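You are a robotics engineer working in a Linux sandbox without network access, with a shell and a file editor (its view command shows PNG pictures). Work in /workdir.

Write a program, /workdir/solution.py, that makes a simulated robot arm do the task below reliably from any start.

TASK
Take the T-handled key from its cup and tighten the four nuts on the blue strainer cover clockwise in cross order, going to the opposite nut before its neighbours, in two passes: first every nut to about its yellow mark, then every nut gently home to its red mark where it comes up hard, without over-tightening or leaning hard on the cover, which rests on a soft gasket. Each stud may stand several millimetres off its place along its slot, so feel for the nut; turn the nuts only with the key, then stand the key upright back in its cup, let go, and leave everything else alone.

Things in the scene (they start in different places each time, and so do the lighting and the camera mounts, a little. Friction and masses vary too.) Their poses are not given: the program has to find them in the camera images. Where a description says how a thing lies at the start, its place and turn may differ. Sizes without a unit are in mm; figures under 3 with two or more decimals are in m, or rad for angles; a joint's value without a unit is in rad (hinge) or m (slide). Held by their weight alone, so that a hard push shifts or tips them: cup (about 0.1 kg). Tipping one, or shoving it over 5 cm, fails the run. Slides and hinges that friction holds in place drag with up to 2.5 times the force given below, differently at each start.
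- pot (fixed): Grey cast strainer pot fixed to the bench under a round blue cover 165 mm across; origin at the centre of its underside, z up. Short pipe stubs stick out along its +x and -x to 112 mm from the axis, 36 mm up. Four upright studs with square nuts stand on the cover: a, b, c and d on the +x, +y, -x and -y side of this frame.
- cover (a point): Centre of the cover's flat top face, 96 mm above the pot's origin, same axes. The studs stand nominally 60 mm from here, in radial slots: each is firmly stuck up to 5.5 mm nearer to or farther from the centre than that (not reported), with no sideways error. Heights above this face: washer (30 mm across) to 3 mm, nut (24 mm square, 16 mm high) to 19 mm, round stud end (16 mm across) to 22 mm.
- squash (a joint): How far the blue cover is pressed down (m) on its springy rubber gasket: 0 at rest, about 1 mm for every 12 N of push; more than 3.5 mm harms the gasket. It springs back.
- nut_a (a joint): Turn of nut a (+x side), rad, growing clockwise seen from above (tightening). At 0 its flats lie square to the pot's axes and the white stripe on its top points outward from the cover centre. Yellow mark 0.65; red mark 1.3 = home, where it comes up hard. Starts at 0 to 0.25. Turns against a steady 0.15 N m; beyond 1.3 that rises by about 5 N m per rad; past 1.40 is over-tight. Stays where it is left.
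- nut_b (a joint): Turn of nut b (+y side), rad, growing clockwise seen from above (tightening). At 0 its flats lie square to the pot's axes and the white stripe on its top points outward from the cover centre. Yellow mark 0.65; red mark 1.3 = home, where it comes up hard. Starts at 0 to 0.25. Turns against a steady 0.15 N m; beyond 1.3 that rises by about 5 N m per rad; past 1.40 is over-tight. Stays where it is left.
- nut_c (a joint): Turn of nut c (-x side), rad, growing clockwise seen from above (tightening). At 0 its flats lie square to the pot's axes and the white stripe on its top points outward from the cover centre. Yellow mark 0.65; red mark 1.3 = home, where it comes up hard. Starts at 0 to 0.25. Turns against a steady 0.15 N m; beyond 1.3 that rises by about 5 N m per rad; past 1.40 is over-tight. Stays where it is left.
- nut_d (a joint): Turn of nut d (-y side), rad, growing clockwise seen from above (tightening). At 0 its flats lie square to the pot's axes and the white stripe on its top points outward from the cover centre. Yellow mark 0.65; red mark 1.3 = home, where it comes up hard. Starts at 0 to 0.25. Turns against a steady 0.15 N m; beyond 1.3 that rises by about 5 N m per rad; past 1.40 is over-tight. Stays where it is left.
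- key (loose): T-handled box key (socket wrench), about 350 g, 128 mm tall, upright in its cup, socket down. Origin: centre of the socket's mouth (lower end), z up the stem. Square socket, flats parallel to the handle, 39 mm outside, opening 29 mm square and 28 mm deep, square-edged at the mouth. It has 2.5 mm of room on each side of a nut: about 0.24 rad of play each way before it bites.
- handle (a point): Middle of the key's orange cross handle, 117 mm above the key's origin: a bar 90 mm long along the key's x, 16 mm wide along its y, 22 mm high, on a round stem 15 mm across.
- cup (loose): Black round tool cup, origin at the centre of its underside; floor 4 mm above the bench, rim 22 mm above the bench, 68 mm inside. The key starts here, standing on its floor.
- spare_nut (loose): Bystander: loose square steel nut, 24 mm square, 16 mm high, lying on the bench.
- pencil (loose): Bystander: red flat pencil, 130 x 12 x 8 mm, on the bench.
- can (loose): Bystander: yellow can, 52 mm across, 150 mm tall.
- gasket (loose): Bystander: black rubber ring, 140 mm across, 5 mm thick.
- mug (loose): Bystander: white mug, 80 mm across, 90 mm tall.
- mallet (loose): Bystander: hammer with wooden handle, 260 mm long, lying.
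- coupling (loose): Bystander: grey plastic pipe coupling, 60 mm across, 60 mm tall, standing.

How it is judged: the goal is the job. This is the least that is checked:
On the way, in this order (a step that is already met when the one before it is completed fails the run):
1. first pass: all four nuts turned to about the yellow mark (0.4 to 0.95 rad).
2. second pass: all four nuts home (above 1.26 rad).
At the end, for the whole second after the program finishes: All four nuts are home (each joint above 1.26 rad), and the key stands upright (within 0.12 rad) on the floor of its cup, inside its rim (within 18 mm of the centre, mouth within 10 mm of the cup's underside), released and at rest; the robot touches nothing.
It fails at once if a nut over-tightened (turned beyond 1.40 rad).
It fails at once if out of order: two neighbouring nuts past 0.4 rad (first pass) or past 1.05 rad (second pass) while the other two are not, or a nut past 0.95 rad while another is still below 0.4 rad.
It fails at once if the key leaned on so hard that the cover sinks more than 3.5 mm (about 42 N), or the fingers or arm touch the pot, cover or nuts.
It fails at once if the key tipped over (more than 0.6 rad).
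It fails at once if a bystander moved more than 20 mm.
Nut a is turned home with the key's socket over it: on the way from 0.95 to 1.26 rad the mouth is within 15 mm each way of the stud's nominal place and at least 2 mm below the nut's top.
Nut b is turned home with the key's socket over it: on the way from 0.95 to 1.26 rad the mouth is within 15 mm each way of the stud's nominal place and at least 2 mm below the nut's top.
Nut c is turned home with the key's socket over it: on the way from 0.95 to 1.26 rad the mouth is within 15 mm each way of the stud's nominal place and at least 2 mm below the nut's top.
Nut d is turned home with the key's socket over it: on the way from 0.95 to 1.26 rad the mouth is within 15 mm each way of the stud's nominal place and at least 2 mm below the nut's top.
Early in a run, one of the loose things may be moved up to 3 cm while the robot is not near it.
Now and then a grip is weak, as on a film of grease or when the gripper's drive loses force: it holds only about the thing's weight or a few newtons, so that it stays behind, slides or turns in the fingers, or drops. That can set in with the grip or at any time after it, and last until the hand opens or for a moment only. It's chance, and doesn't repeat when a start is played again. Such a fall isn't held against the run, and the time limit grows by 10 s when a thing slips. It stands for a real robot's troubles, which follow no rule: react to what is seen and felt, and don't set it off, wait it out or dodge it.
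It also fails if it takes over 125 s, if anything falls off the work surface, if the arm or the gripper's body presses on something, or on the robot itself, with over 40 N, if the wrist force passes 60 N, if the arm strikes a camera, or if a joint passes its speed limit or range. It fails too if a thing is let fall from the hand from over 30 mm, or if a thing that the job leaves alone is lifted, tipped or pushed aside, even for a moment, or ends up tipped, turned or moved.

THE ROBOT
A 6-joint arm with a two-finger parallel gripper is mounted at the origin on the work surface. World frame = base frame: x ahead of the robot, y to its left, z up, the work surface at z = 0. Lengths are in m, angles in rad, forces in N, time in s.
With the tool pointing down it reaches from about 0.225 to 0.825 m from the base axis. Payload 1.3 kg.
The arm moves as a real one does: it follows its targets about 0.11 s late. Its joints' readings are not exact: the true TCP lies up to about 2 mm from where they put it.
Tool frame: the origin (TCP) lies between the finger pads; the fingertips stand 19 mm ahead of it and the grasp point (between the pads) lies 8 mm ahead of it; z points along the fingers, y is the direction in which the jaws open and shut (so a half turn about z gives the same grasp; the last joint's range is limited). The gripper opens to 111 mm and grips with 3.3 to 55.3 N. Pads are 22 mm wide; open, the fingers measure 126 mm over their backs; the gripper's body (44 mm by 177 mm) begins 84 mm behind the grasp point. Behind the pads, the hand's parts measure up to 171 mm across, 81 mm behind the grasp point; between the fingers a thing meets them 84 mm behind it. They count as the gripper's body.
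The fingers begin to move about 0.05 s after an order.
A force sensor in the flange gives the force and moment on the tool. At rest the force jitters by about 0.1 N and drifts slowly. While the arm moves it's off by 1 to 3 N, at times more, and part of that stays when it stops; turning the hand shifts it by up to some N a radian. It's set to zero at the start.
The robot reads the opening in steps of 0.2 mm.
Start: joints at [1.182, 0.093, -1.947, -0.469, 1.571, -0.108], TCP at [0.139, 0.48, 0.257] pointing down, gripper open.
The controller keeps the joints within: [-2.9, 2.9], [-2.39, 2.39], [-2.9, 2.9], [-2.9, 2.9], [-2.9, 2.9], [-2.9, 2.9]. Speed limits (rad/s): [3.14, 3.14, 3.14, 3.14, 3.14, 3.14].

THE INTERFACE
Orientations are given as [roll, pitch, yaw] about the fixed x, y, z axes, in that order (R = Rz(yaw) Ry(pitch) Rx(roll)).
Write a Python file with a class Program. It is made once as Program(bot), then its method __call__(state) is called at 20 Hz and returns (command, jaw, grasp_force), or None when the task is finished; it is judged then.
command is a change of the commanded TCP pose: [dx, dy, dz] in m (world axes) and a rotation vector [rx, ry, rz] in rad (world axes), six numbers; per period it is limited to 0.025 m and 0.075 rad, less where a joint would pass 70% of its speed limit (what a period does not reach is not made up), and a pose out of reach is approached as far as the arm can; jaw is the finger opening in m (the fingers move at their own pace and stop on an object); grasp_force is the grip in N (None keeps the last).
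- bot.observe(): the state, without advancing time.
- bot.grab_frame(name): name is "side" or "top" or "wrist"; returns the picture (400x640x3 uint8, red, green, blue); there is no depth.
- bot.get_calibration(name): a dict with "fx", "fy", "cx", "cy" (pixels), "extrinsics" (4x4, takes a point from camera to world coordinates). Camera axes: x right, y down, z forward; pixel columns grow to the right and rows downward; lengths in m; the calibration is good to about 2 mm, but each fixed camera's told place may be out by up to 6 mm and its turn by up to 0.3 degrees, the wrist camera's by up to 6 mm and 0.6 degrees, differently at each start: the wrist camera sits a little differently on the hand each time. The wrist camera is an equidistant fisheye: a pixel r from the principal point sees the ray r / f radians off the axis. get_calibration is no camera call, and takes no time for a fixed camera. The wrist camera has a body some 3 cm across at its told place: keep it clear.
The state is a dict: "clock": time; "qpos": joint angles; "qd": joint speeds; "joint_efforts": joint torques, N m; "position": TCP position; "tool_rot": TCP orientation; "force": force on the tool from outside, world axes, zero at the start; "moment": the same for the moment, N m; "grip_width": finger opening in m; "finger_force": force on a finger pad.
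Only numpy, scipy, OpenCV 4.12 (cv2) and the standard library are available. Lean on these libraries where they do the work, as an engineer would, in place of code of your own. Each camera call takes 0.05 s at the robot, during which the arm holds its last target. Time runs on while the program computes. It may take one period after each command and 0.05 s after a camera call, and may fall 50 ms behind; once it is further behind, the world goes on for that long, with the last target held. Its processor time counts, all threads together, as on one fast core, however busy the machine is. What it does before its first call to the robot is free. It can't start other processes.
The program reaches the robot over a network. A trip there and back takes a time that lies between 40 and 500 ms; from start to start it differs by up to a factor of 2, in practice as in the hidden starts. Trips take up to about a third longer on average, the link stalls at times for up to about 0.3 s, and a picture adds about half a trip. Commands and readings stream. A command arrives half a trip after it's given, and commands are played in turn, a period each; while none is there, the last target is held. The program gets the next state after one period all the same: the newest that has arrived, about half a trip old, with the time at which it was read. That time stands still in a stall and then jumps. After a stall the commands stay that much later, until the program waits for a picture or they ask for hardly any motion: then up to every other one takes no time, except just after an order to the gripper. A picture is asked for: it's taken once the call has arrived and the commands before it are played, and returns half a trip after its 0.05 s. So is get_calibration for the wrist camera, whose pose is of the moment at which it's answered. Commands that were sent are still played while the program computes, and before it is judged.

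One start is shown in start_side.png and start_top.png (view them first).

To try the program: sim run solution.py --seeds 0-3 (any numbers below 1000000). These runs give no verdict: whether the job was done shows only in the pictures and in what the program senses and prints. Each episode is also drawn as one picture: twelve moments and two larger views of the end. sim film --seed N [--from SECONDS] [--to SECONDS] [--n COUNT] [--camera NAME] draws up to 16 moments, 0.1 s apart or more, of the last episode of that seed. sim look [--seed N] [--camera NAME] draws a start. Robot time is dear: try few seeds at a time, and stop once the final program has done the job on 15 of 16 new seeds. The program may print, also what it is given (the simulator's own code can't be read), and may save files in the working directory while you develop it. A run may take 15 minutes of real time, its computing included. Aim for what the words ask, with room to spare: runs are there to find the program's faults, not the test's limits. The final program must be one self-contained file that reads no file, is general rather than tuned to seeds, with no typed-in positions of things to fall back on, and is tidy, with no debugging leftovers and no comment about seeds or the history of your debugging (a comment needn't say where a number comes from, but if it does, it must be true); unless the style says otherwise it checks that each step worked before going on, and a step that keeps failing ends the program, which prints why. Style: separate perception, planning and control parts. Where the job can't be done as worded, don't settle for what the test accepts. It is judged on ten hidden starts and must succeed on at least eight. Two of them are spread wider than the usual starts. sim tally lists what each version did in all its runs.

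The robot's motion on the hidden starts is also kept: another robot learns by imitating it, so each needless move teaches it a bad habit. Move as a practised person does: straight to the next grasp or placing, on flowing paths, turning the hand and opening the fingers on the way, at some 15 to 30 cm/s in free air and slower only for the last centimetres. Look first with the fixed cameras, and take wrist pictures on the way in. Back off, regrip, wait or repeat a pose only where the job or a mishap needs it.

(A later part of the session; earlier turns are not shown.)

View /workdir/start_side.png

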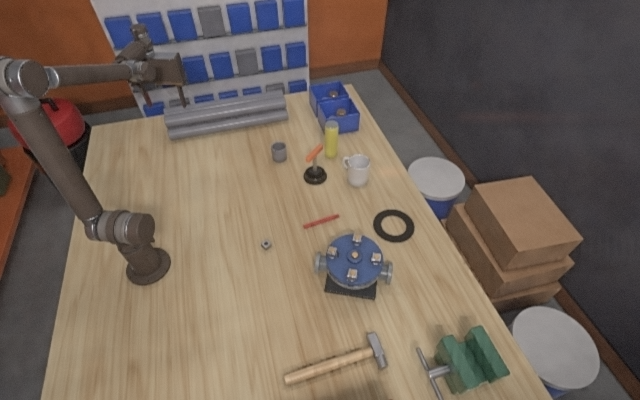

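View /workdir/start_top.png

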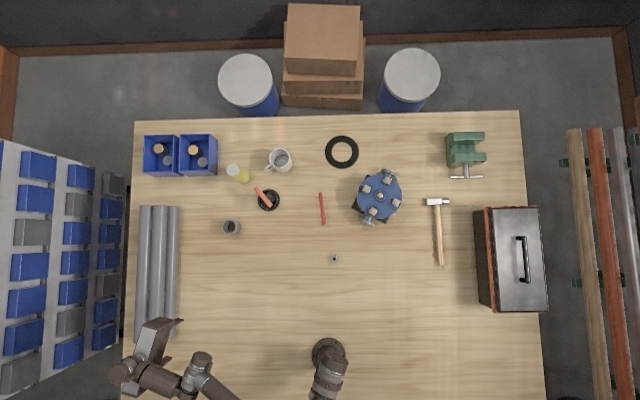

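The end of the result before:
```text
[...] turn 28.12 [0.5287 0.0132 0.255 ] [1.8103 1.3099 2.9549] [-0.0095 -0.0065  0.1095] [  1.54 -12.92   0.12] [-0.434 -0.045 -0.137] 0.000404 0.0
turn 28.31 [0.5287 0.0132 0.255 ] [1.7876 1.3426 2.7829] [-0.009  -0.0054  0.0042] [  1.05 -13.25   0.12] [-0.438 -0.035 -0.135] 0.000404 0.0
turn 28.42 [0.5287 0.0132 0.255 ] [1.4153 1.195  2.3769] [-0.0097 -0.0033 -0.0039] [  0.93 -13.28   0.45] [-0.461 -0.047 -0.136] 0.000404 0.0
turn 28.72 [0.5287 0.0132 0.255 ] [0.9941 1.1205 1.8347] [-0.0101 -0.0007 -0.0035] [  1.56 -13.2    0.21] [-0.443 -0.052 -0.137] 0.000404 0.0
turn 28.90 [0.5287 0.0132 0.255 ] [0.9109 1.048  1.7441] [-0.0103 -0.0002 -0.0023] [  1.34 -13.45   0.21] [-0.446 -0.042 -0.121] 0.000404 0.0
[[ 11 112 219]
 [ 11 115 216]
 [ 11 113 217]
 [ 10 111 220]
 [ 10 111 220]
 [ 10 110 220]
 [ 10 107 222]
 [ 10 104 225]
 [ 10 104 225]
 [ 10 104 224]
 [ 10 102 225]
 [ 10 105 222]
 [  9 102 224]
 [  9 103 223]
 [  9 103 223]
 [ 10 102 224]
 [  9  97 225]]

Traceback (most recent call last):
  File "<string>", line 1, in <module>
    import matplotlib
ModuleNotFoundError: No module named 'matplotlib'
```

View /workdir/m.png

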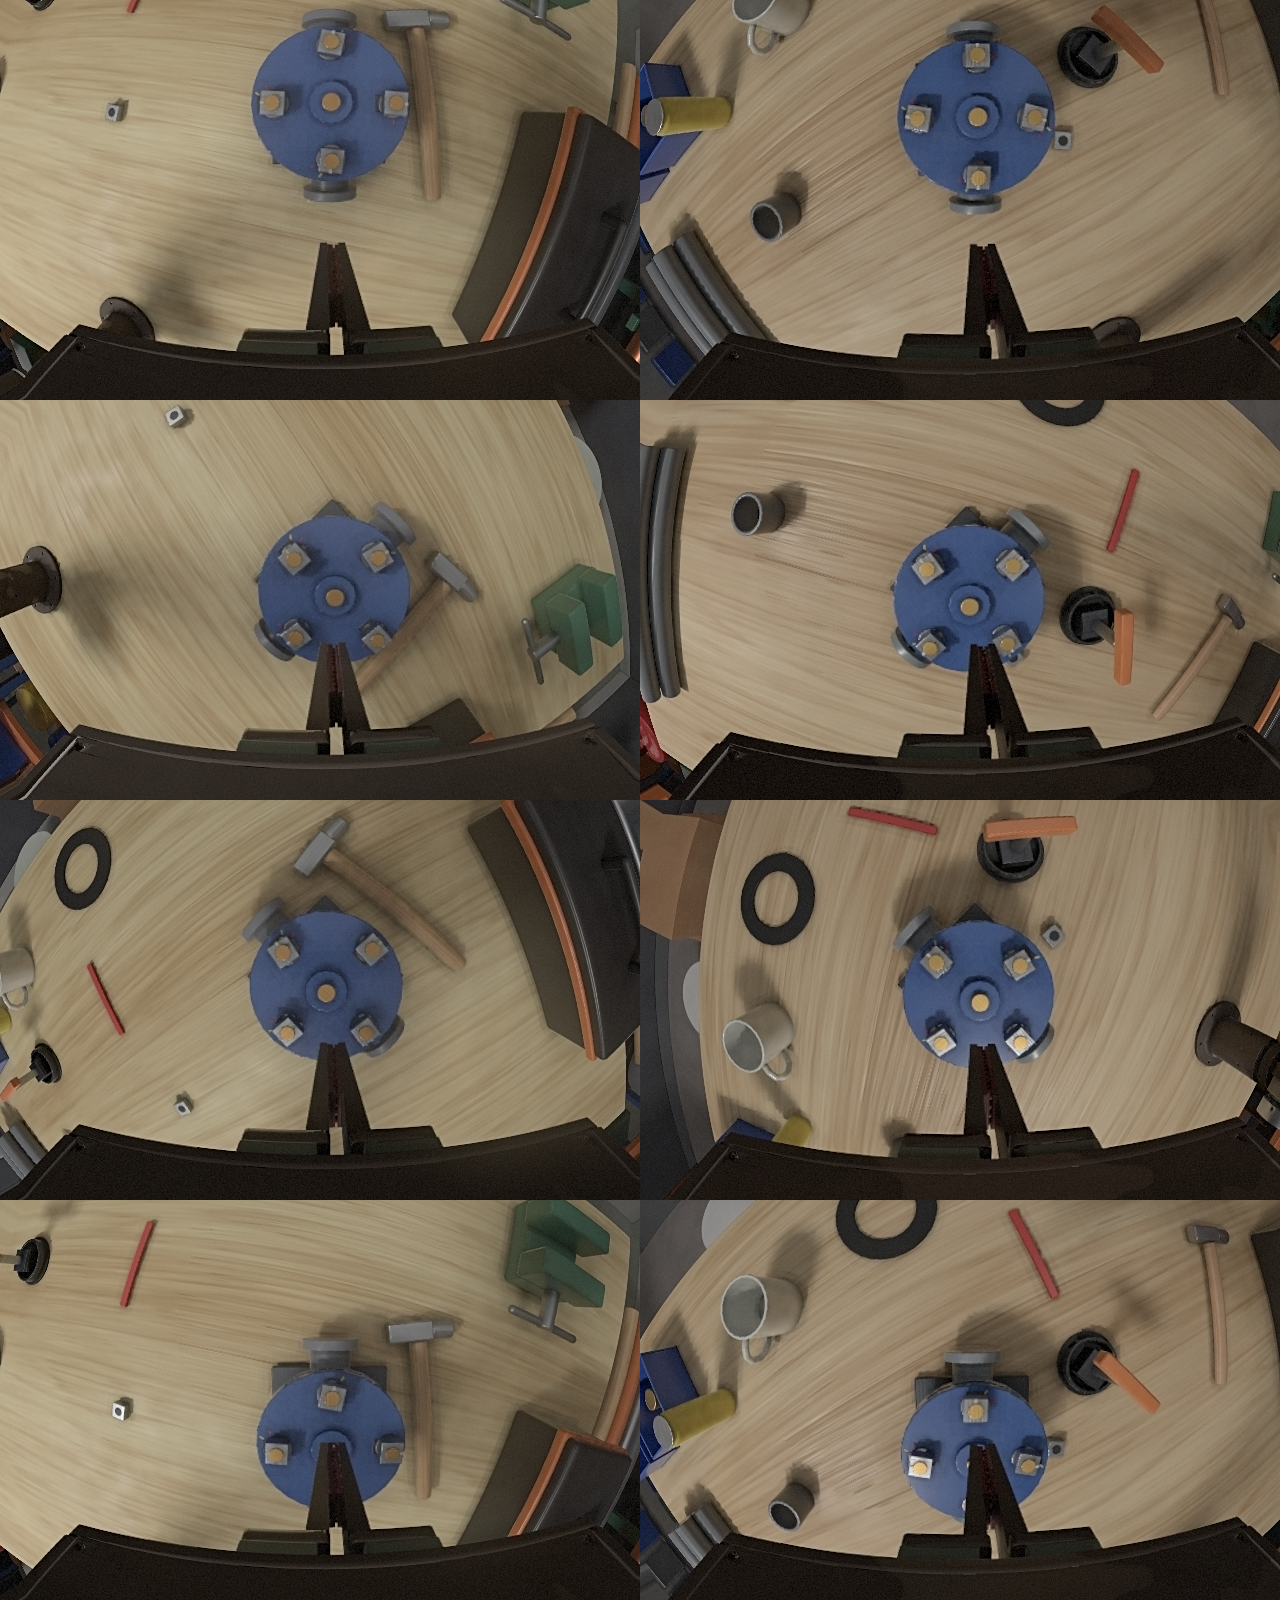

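```bash
cd /workdir; cat > v.py <<'E'
import pickle,cv2,numpy as np
r=[]
for f,c in (('4198',(330,105)),('4382',(336,118))):
    log,pics,top=pickle.load(open(f'data/p1_{f}.pkl','rb'))
    im=pics[4][1]; r.append(cv2.resize(im[c[1]-90:c[1]+90,c[0]-90:c[0]+90,::-1],None,fx=5,fy=5,interpolation=cv2.INTER_CUBIC))
cv2.imwrite('m.png',np.hstack(r))
E
python3 v.py
python3 - <<'E'
import re
s=open('/workdir/coarse.py').read()
s=s.replace("m=cv2.inRange(h,(4,105,120),(14,255,255))","f=o.astype(np.float32); m=(((f[...,0]-f[...,1])/(f[...,0]+10)>.22)&(f[...,0]>110)&(f[...,1]-f[...,2]>.06*f[...,0])).astype(np.uint8)")
open('/workdir/coarse.py','w').write(s)
E
python3 coarse.py
```

View /workdir/m.png

```text
[0.59052193 0.03247807] [0.01626412 0.10913516]
[0.60987387 0.29551351] [0.01703886 0.07947439]
(array([0.60987387, 0.29551351]), np.float64(1.5843086186926634), array([ 0.448, -0.294]), np.float64(0.23285641987636804))
[ 0.483417 -0.136583] [0.01390194 0.08122182]
[ 0.62498137 -0.12528778] [0.01651979 0.11388881]
(array([ 0.483417, -0.136583]), np.float64(-2.691152095937204), array([0.476, 0.042]), np.float64(-0.4998200651441028))
```

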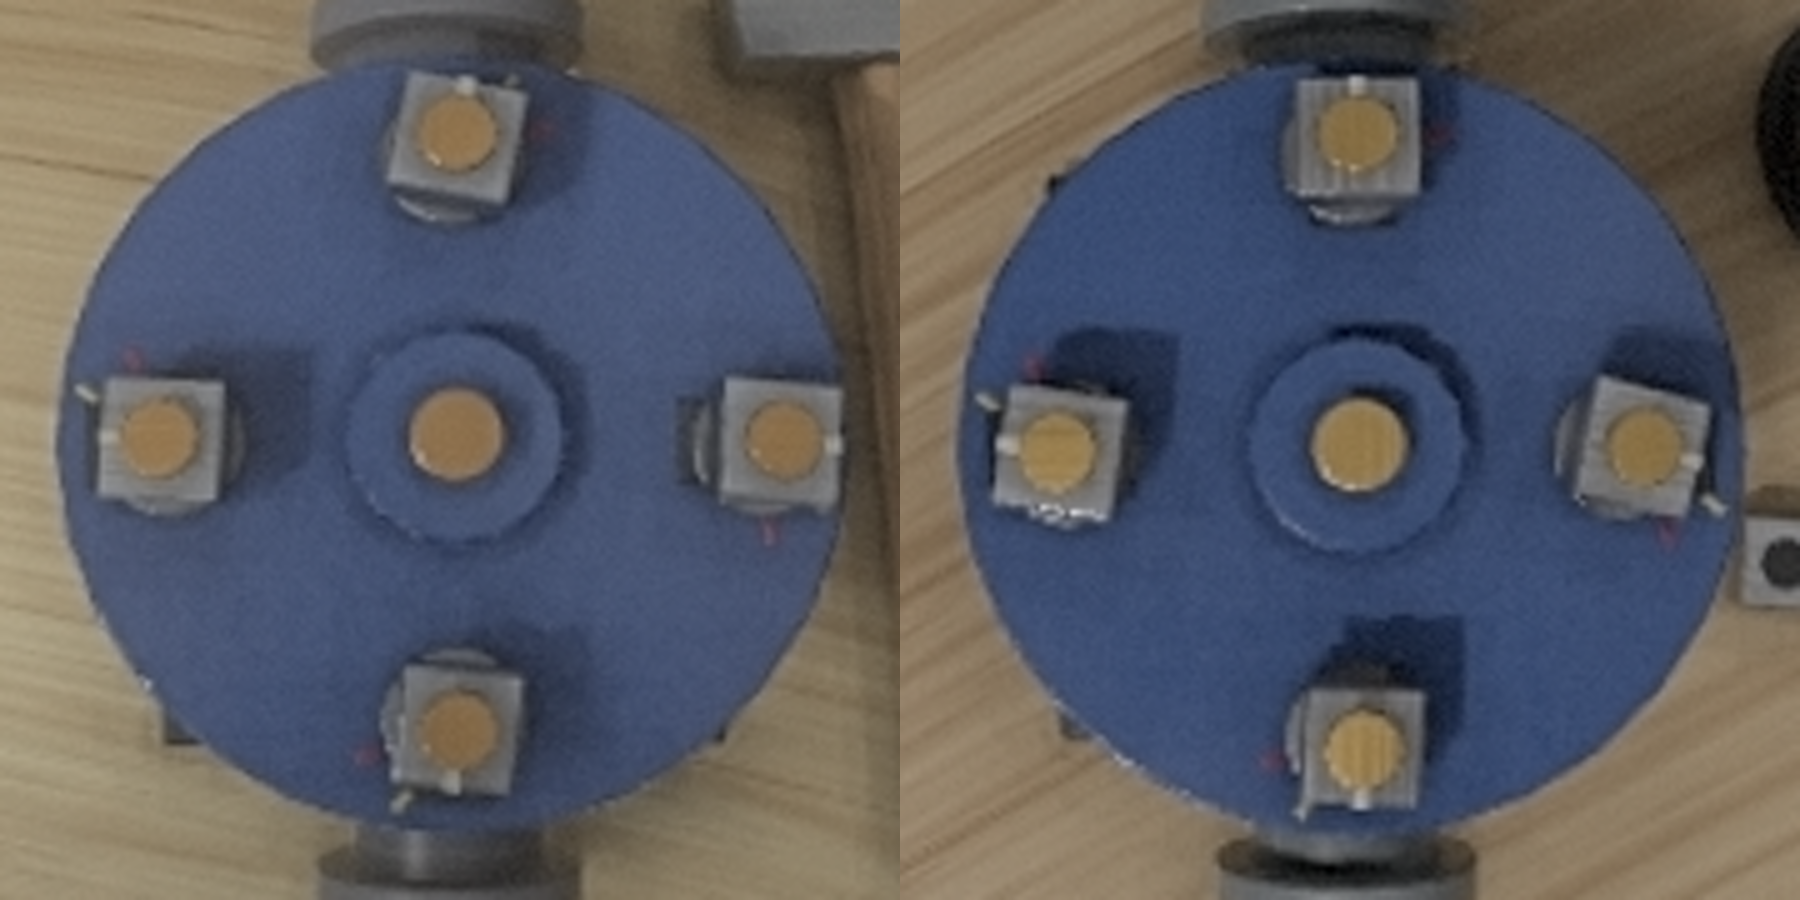

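```bash
cd /workdir; (sed '/^if __name__/,$d' coarse.py; sed -n '/^import pickle,time/,$p' probe1.py | sed "s/p1_%d/p2_%d/; s/s.p=s.st\['position'\].copy(); s.R=R.from_euler('xyz',s.st\['tool_rot'\])/s.p=np.array([.1386,.4804,.2574]); s.R=down(1.29)/; s/\[\*k,.21\]/[k[0]-.03*np.cos(ky),k[1]-.03*np.sin(ky),.21]/") > probe2.py; sim run probe2.py --seeds 2-3; cat > v.py <<'E'
import pickle,cv2,numpy as np,glob
rows=[]
for f in sorted(glob.glob('data/p2_*')):
    log,pics,top=pickle.load(open(f,'rb'))
    rows.append(np.hstack([np.vstack([p[1][:,100:540,::-1] for p in pics[k:k+4]]) for k in (0,4)]))
    print(f)
    for t,s,p,q in log[::6]:
      if t in('grip','lift'): print(t,'%.2f'%s['clock'],p.round(4),((s['position']-p)*1e3).round(1),s['force'].round(2),s['moment'].round(3),s['grip_width'],round(s['finger_force'],1))
cv2.imwrite('m.png',np.hstack(rows))
E
python3 v.py
```

View /workdir/m.png

```text
seed 2: ran (30.21 s, 0.07 s of it while the program computed)
  peaks (forces smoothed over 0.04 s; joint_speed as a share of its limit): {'wrist_N': 4.57, 'joint_speed': 0.47}
  printed:
    [ 0.605216   -0.17057067] [0.01885615 0.08434572]
    [ 0.57118462 -0.01512308] [0.01687295 0.09824431]
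    [ 0.605216   -0.17057067] 0.0594829650997481 [0.538 0.134] -0.012229499463527782
seed 3: ran (27.46 s, 0.07 s of it while the program computed)
  peaks (forces smoothed over 0.04 s; joint_speed as a share of its limit): {'wrist_N': 4.75, 'joint_speed': 0.48}
  printed:
    [ 0.55439095 -0.02395885] [0.01662058 0.11474731]
    [0.41754331 0.06170079] [0.02006032 0.07885748]
    [0.41754331 0.06170079] 0.6723416537192395 [ 0.546 -0.164] 0.46612417152973945
seed 2 drawn, picture: /workdir/pics/film_6_2.png
seed 3 drawn, picture: /workdir/pics/film_6_3.png
2 run
data/p2_4311.pkl
grip 7.87 [ 0.6052 -0.1706  0.127 ] [ 0.1 -0.1  0.3] [-2.04 -1.03  0.09] [-0.011 -0.009 -0.045] 0.059994 0.0
grip 8.19 [ 0.6052 -0.1706  0.127 ] [ 0.  -0.   0.2] [-1.59 -1.06 -0.09] [-0.003 -0.024 -0.019] 0.048884000000000004 0.0
grip 8.47 [ 0.6052 -0.1706  0.127 ] [0.4 1.2 0.2] [-1.31 -1.31 -0.7 ] [-0.01  -0.028 -0.018] 0.015756 50.0
grip 8.79 [ 0.6052 -0.1706  0.127 ] [0.4 1.3 0.2] [-1.52 -1.2  -0.2 ] [-0.014 -0.037 -0.021] 0.015756 50.0
grip 9.09 [ 0.6052 -0.1706  0.127 ] [0.4 1.3 0.2] [-1.59 -1.46 -0.31] [-0.001 -0.02  -0.021] 0.015756 50.0
lift 10.28 [ 0.6052 -0.1706  0.1365] [ 0.4  1.3 -9.4] [-1.58 -1.15 -0.24] [-0.01  -0.03  -0.027] 0.015756 50.0
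lift 10.57 [ 0.6052 -0.1706  0.1895] [  0.4   1.3 -62.3] [-1.57 -1.31 -0.41] [ 0.011 -0.022 -0.008] 0.015756 50.0
lift 10.87 [ 0.6052 -0.1706  0.2525] [  -5.9    2.5 -114.4] [-2.11 -1.49 -4.05] [ 0.001 -0.021 -0.019] 0.015756 50.0
lift 11.16 [ 0.6052 -0.1706  0.2749] [ -3.4   1.8 -74.4] [-1.59 -0.68 -2.65] [-0.01  -0.055 -0.023] 0.015756 50.0
lift 11.47 [ 0.6052 -0.1706  0.275 ] [ -2.2   1.4 -19.6] [-1.35 -1.24 -2.48] [ 0.003 -0.049 -0.005] 0.015756 50.0
lift 11.77 [ 0.6052 -0.1706  0.275 ] [-0.8  0.9 -3.4] [-1.57 -0.94 -2.64] [-0.004 -0.029 -0.033] 0.015756 50.0
lift 12.07 [ 0.6052 -0.1706  0.275 ] [-0.2  0.6 -0.6] [-1.48 -1.19 -3.1 ] [ 0.007 -0.012 -0.016] 0.015756 50.0
data/p2_4452.pkl
grip 7.20 [0.4175 0.0617 0.127 ] [0.  0.1 0.2] [ 0.12 -0.9  -0.05] [-0.021 -0.003 -0.016] 0.059994 0.0
grip 7.50 [0.4175 0.0617 0.127 ] [-0.   0.   0.2] [ 0.21 -1.02 -0.08] [-0.027 -0.004 -0.005] 0.029694 0.0
grip 7.79 [0.4175 0.0617 0.127 ] [-0.6  1.6 -0.1] [ 0.3  -0.84 -1.33] [-0.003 -0.059 -0.005] 0.015756 49.9
grip 8.09 [0.4175 0.0617 0.127 ] [-0.5  1.2 -0.1] [-0.16 -0.82 -0.25] [-0.016  0.105 -0.019] 0.015756 49.9
grip 8.40 [0.4175 0.0617 0.127 ] [-0.4  0.8 -0.1] [-0.4  -0.98 -0.13] [-0.026  0.18  -0.023] 0.015756 49.9
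lift 9.27 [0.4175 0.0617 0.1365] [-0.3  0.8 -9.6] [-0.56 -0.8  -0.17] [-0.018  0.185 -0.016] 0.015756 49.9
lift 9.57 [0.4175 0.0617 0.1895] [ -3.4   0.1 -62.3] [ 1.22 -1.53 -2.38] [-0.007 -0.138  0.013] 0.015756 49.9
lift 9.87 [0.4175 0.0617 0.2525] [ -5.6  -0.7 -85.3] [ 0.36 -0.64 -4.12] [-0.007 -0.03   0.004] 0.015756 49.9
lift 10.16 [0.4175 0.0617 0.2749] [ -4.   -0.6 -44.2] [ 0.45 -1.02 -4.1 ] [-0.031 -0.035 -0.001] 0.015756 49.9
lift 10.47 [0.4175 0.0617 0.275 ] [-3.1 -0.6 -9.1] [-0.31 -0.91 -4.01] [-0.022  0.011 -0.005] 0.015756 49.9
lift 10.77 [0.4175 0.0617 0.275 ] [-0.9 -0.4 -1.8] [ 0.38 -1.   -4.18] [-0.026 -0.026 -0.007] 0.015756 49.9
lift 11.06 [0.4175 0.0617 0.275 ] [-0.2 -0.3 -0.3] [ 0.09 -0.79 -3.75] [-0.028  0.011 -0.006] 0.015756 49.9
```

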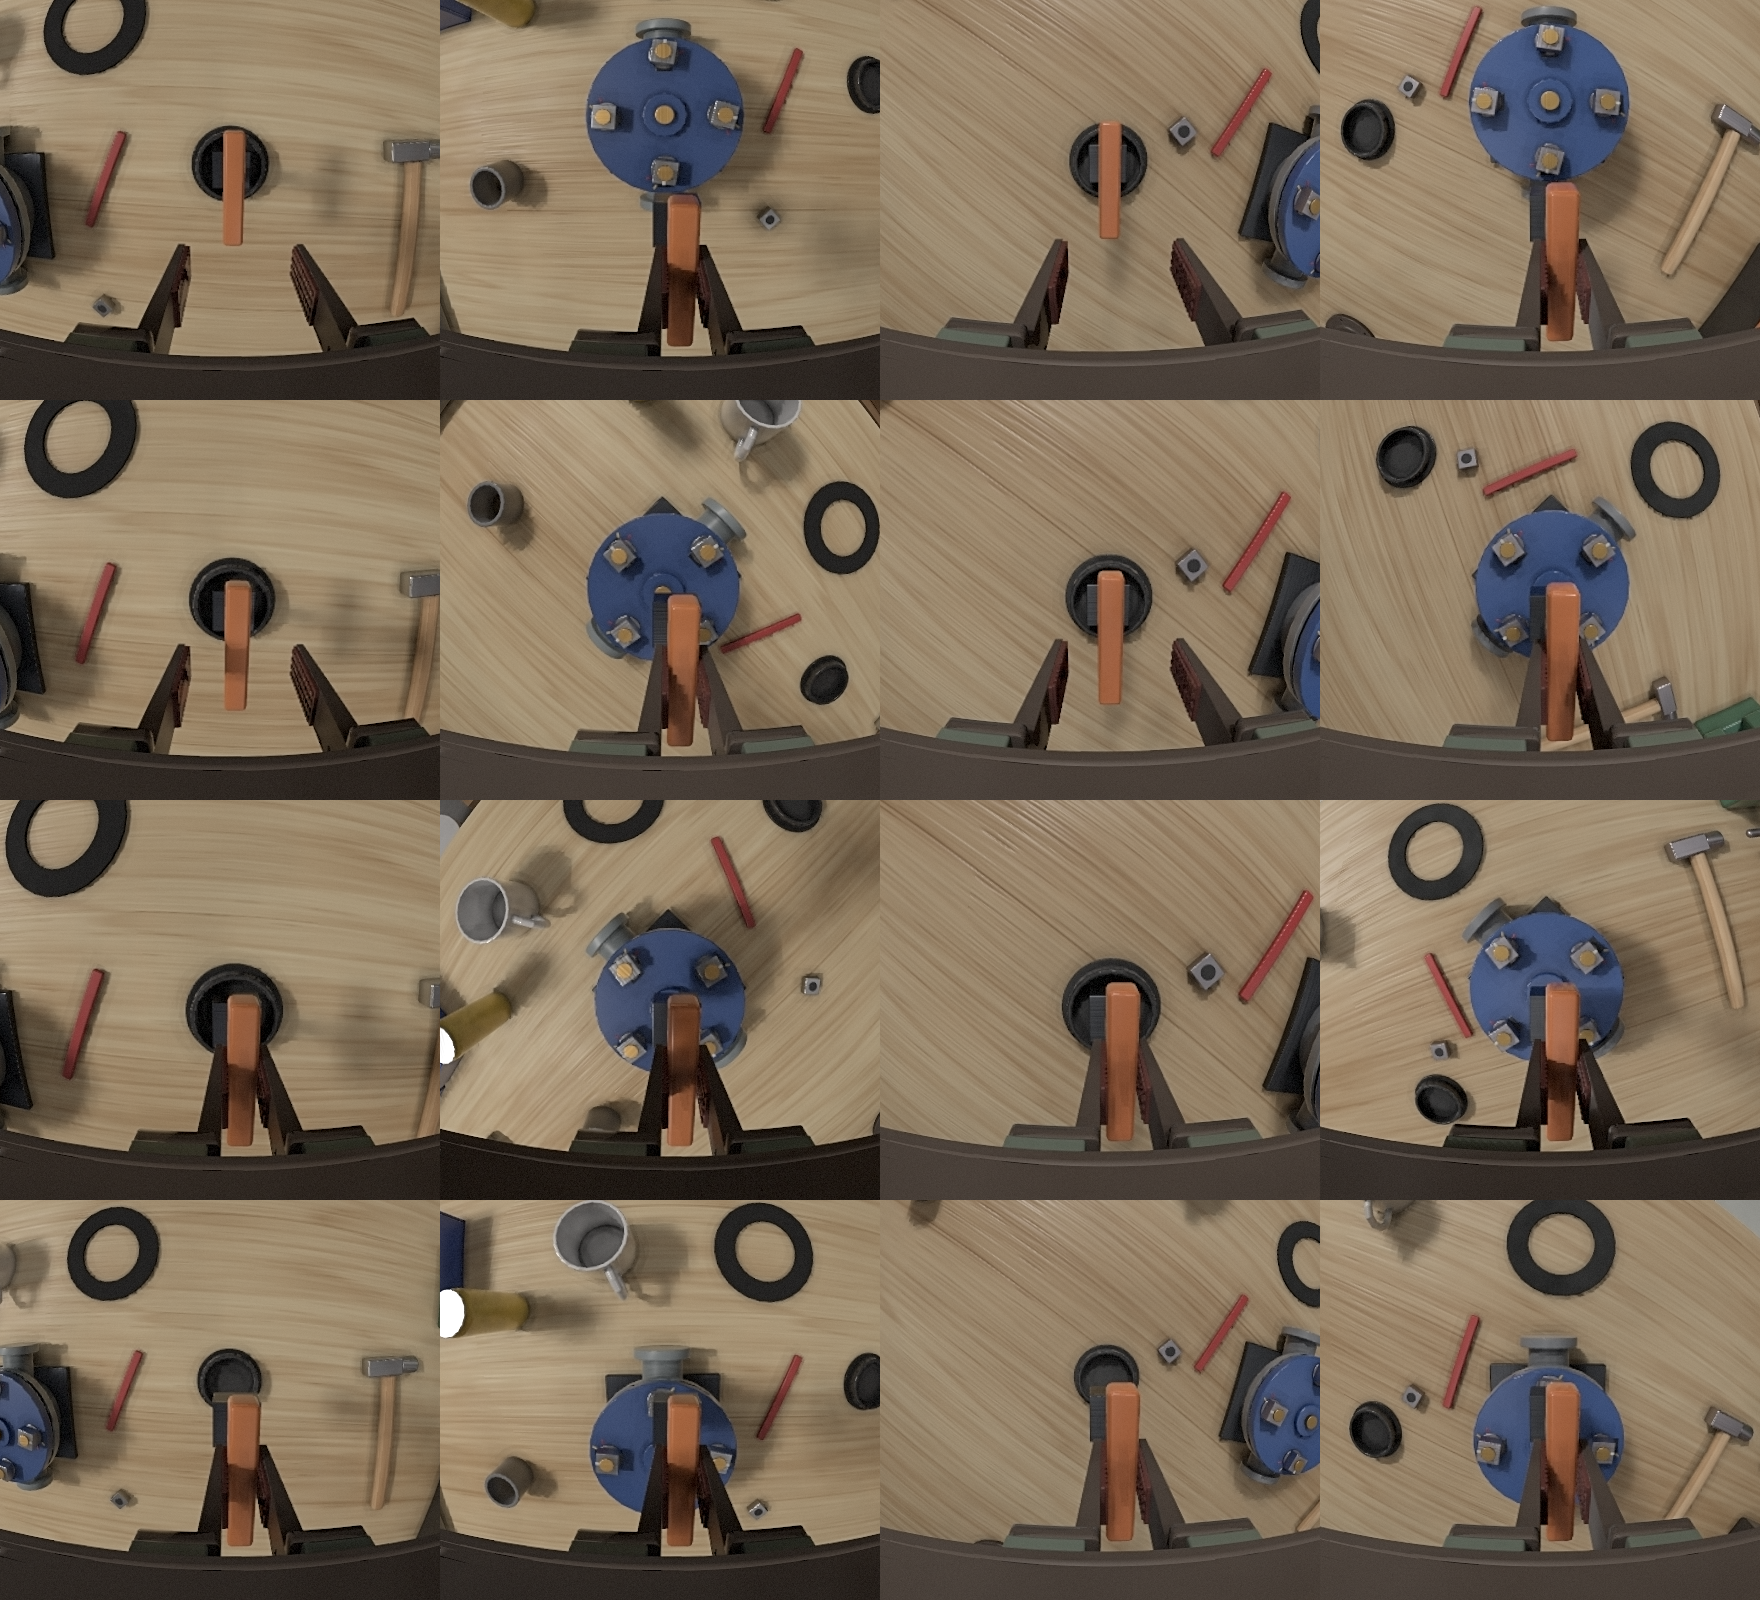

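```bash
cd /workdir; cat > v.py <<'E'
import pickle,cv2,numpy as np,glob
rows=[]
for f in sorted(glob.glob('data/p2_*')):
    log,pics,top=pickle.load(open(f,'rb'))
    rows.append(np.hstack([cv2.resize((255*(pics[k][1][y:y+200,290:380,::-1]/255)**.7).astype(np.uint8),None,fx=4,fy=4,interpolation=cv2.INTER_CUBIC) for k,y in ((0,100),(3,160),(4,160),(5,160),(6,160))]))
cv2.imwrite('m.png',np.vstack(rows))
E
python3 v.py
```

View /workdir/m.png

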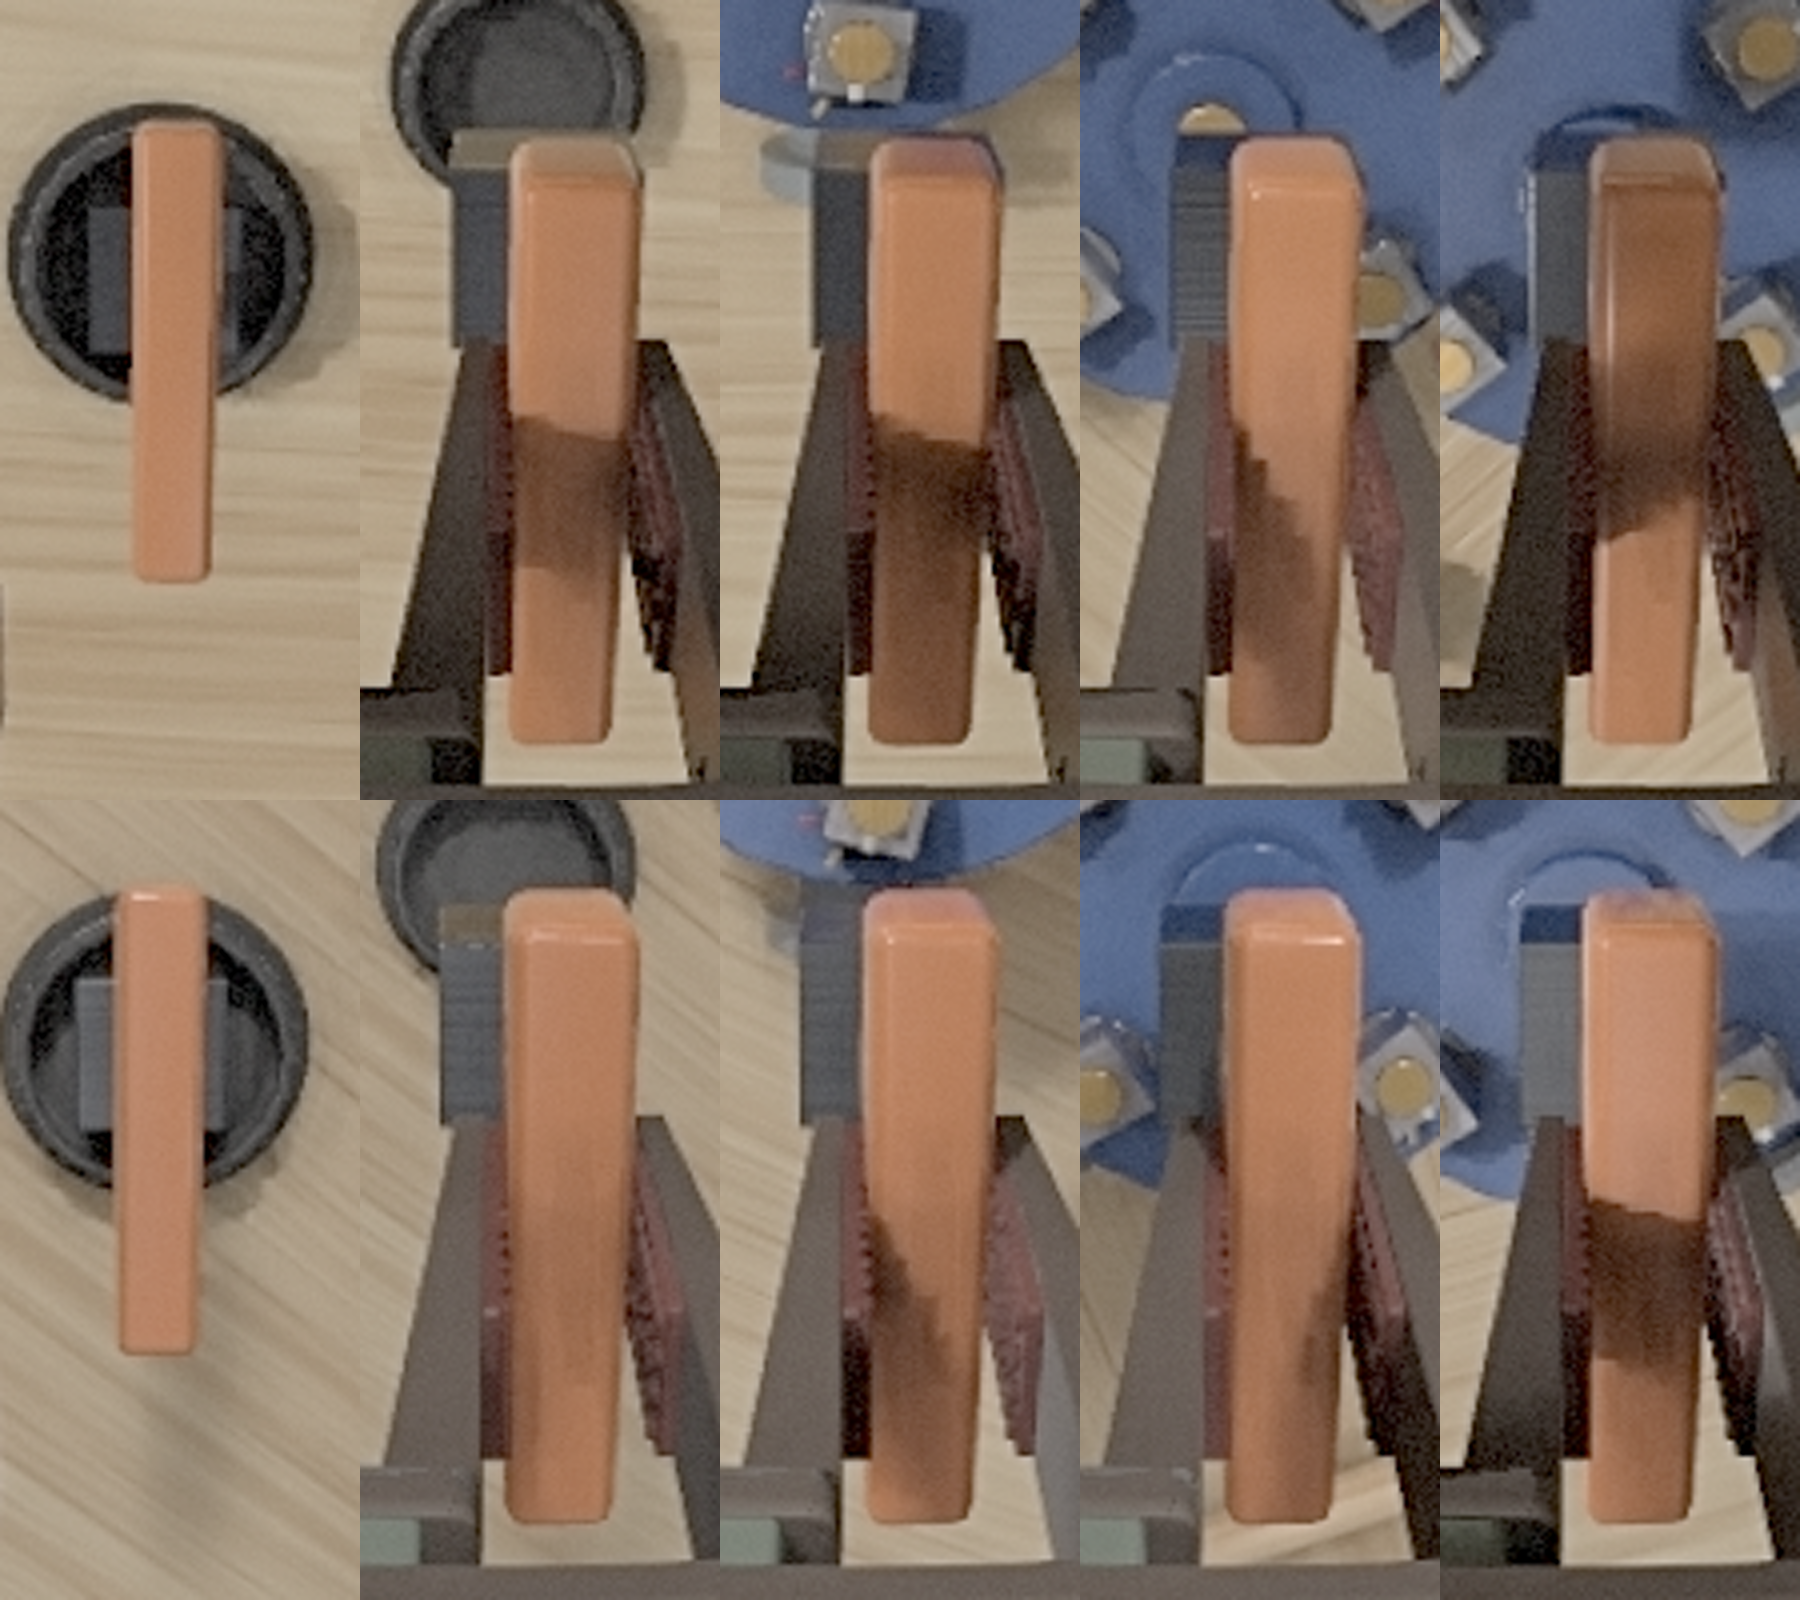

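```bash
cd /workdir; cat > v.py <<'E'
import pickle,cv2,numpy as np,glob
rows=[]
for f in sorted(glob.glob('data/p[12]_*')):
    log,pics,top=pickle.load(open(f,'rb'))
    rows.append(cv2.resize((255*(pics[0][1][225:285,240:440,::-1]/255)**.6).astype(np.uint8),None,fx=7,fy=7,interpolation=cv2.INTER_CUBIC))
cv2.imwrite('m.png',np.vstack(rows))
E
python3 v.py; for s in $(seq 10 33); do sim look --seed $s --camera top >/dev/null; done; python3 -c "
import cv2,numpy as np
im=[cv2.imread(f'pics/look_{i}.png')[100:300,130:490] for i in range(9,33)]
cv2.imwrite('m2.png',np.vstack([np.hstack(im[i:i+4]) for i in range(0,24,4)]))"
```

View /workdir/m.png

View /workdir/m2.png

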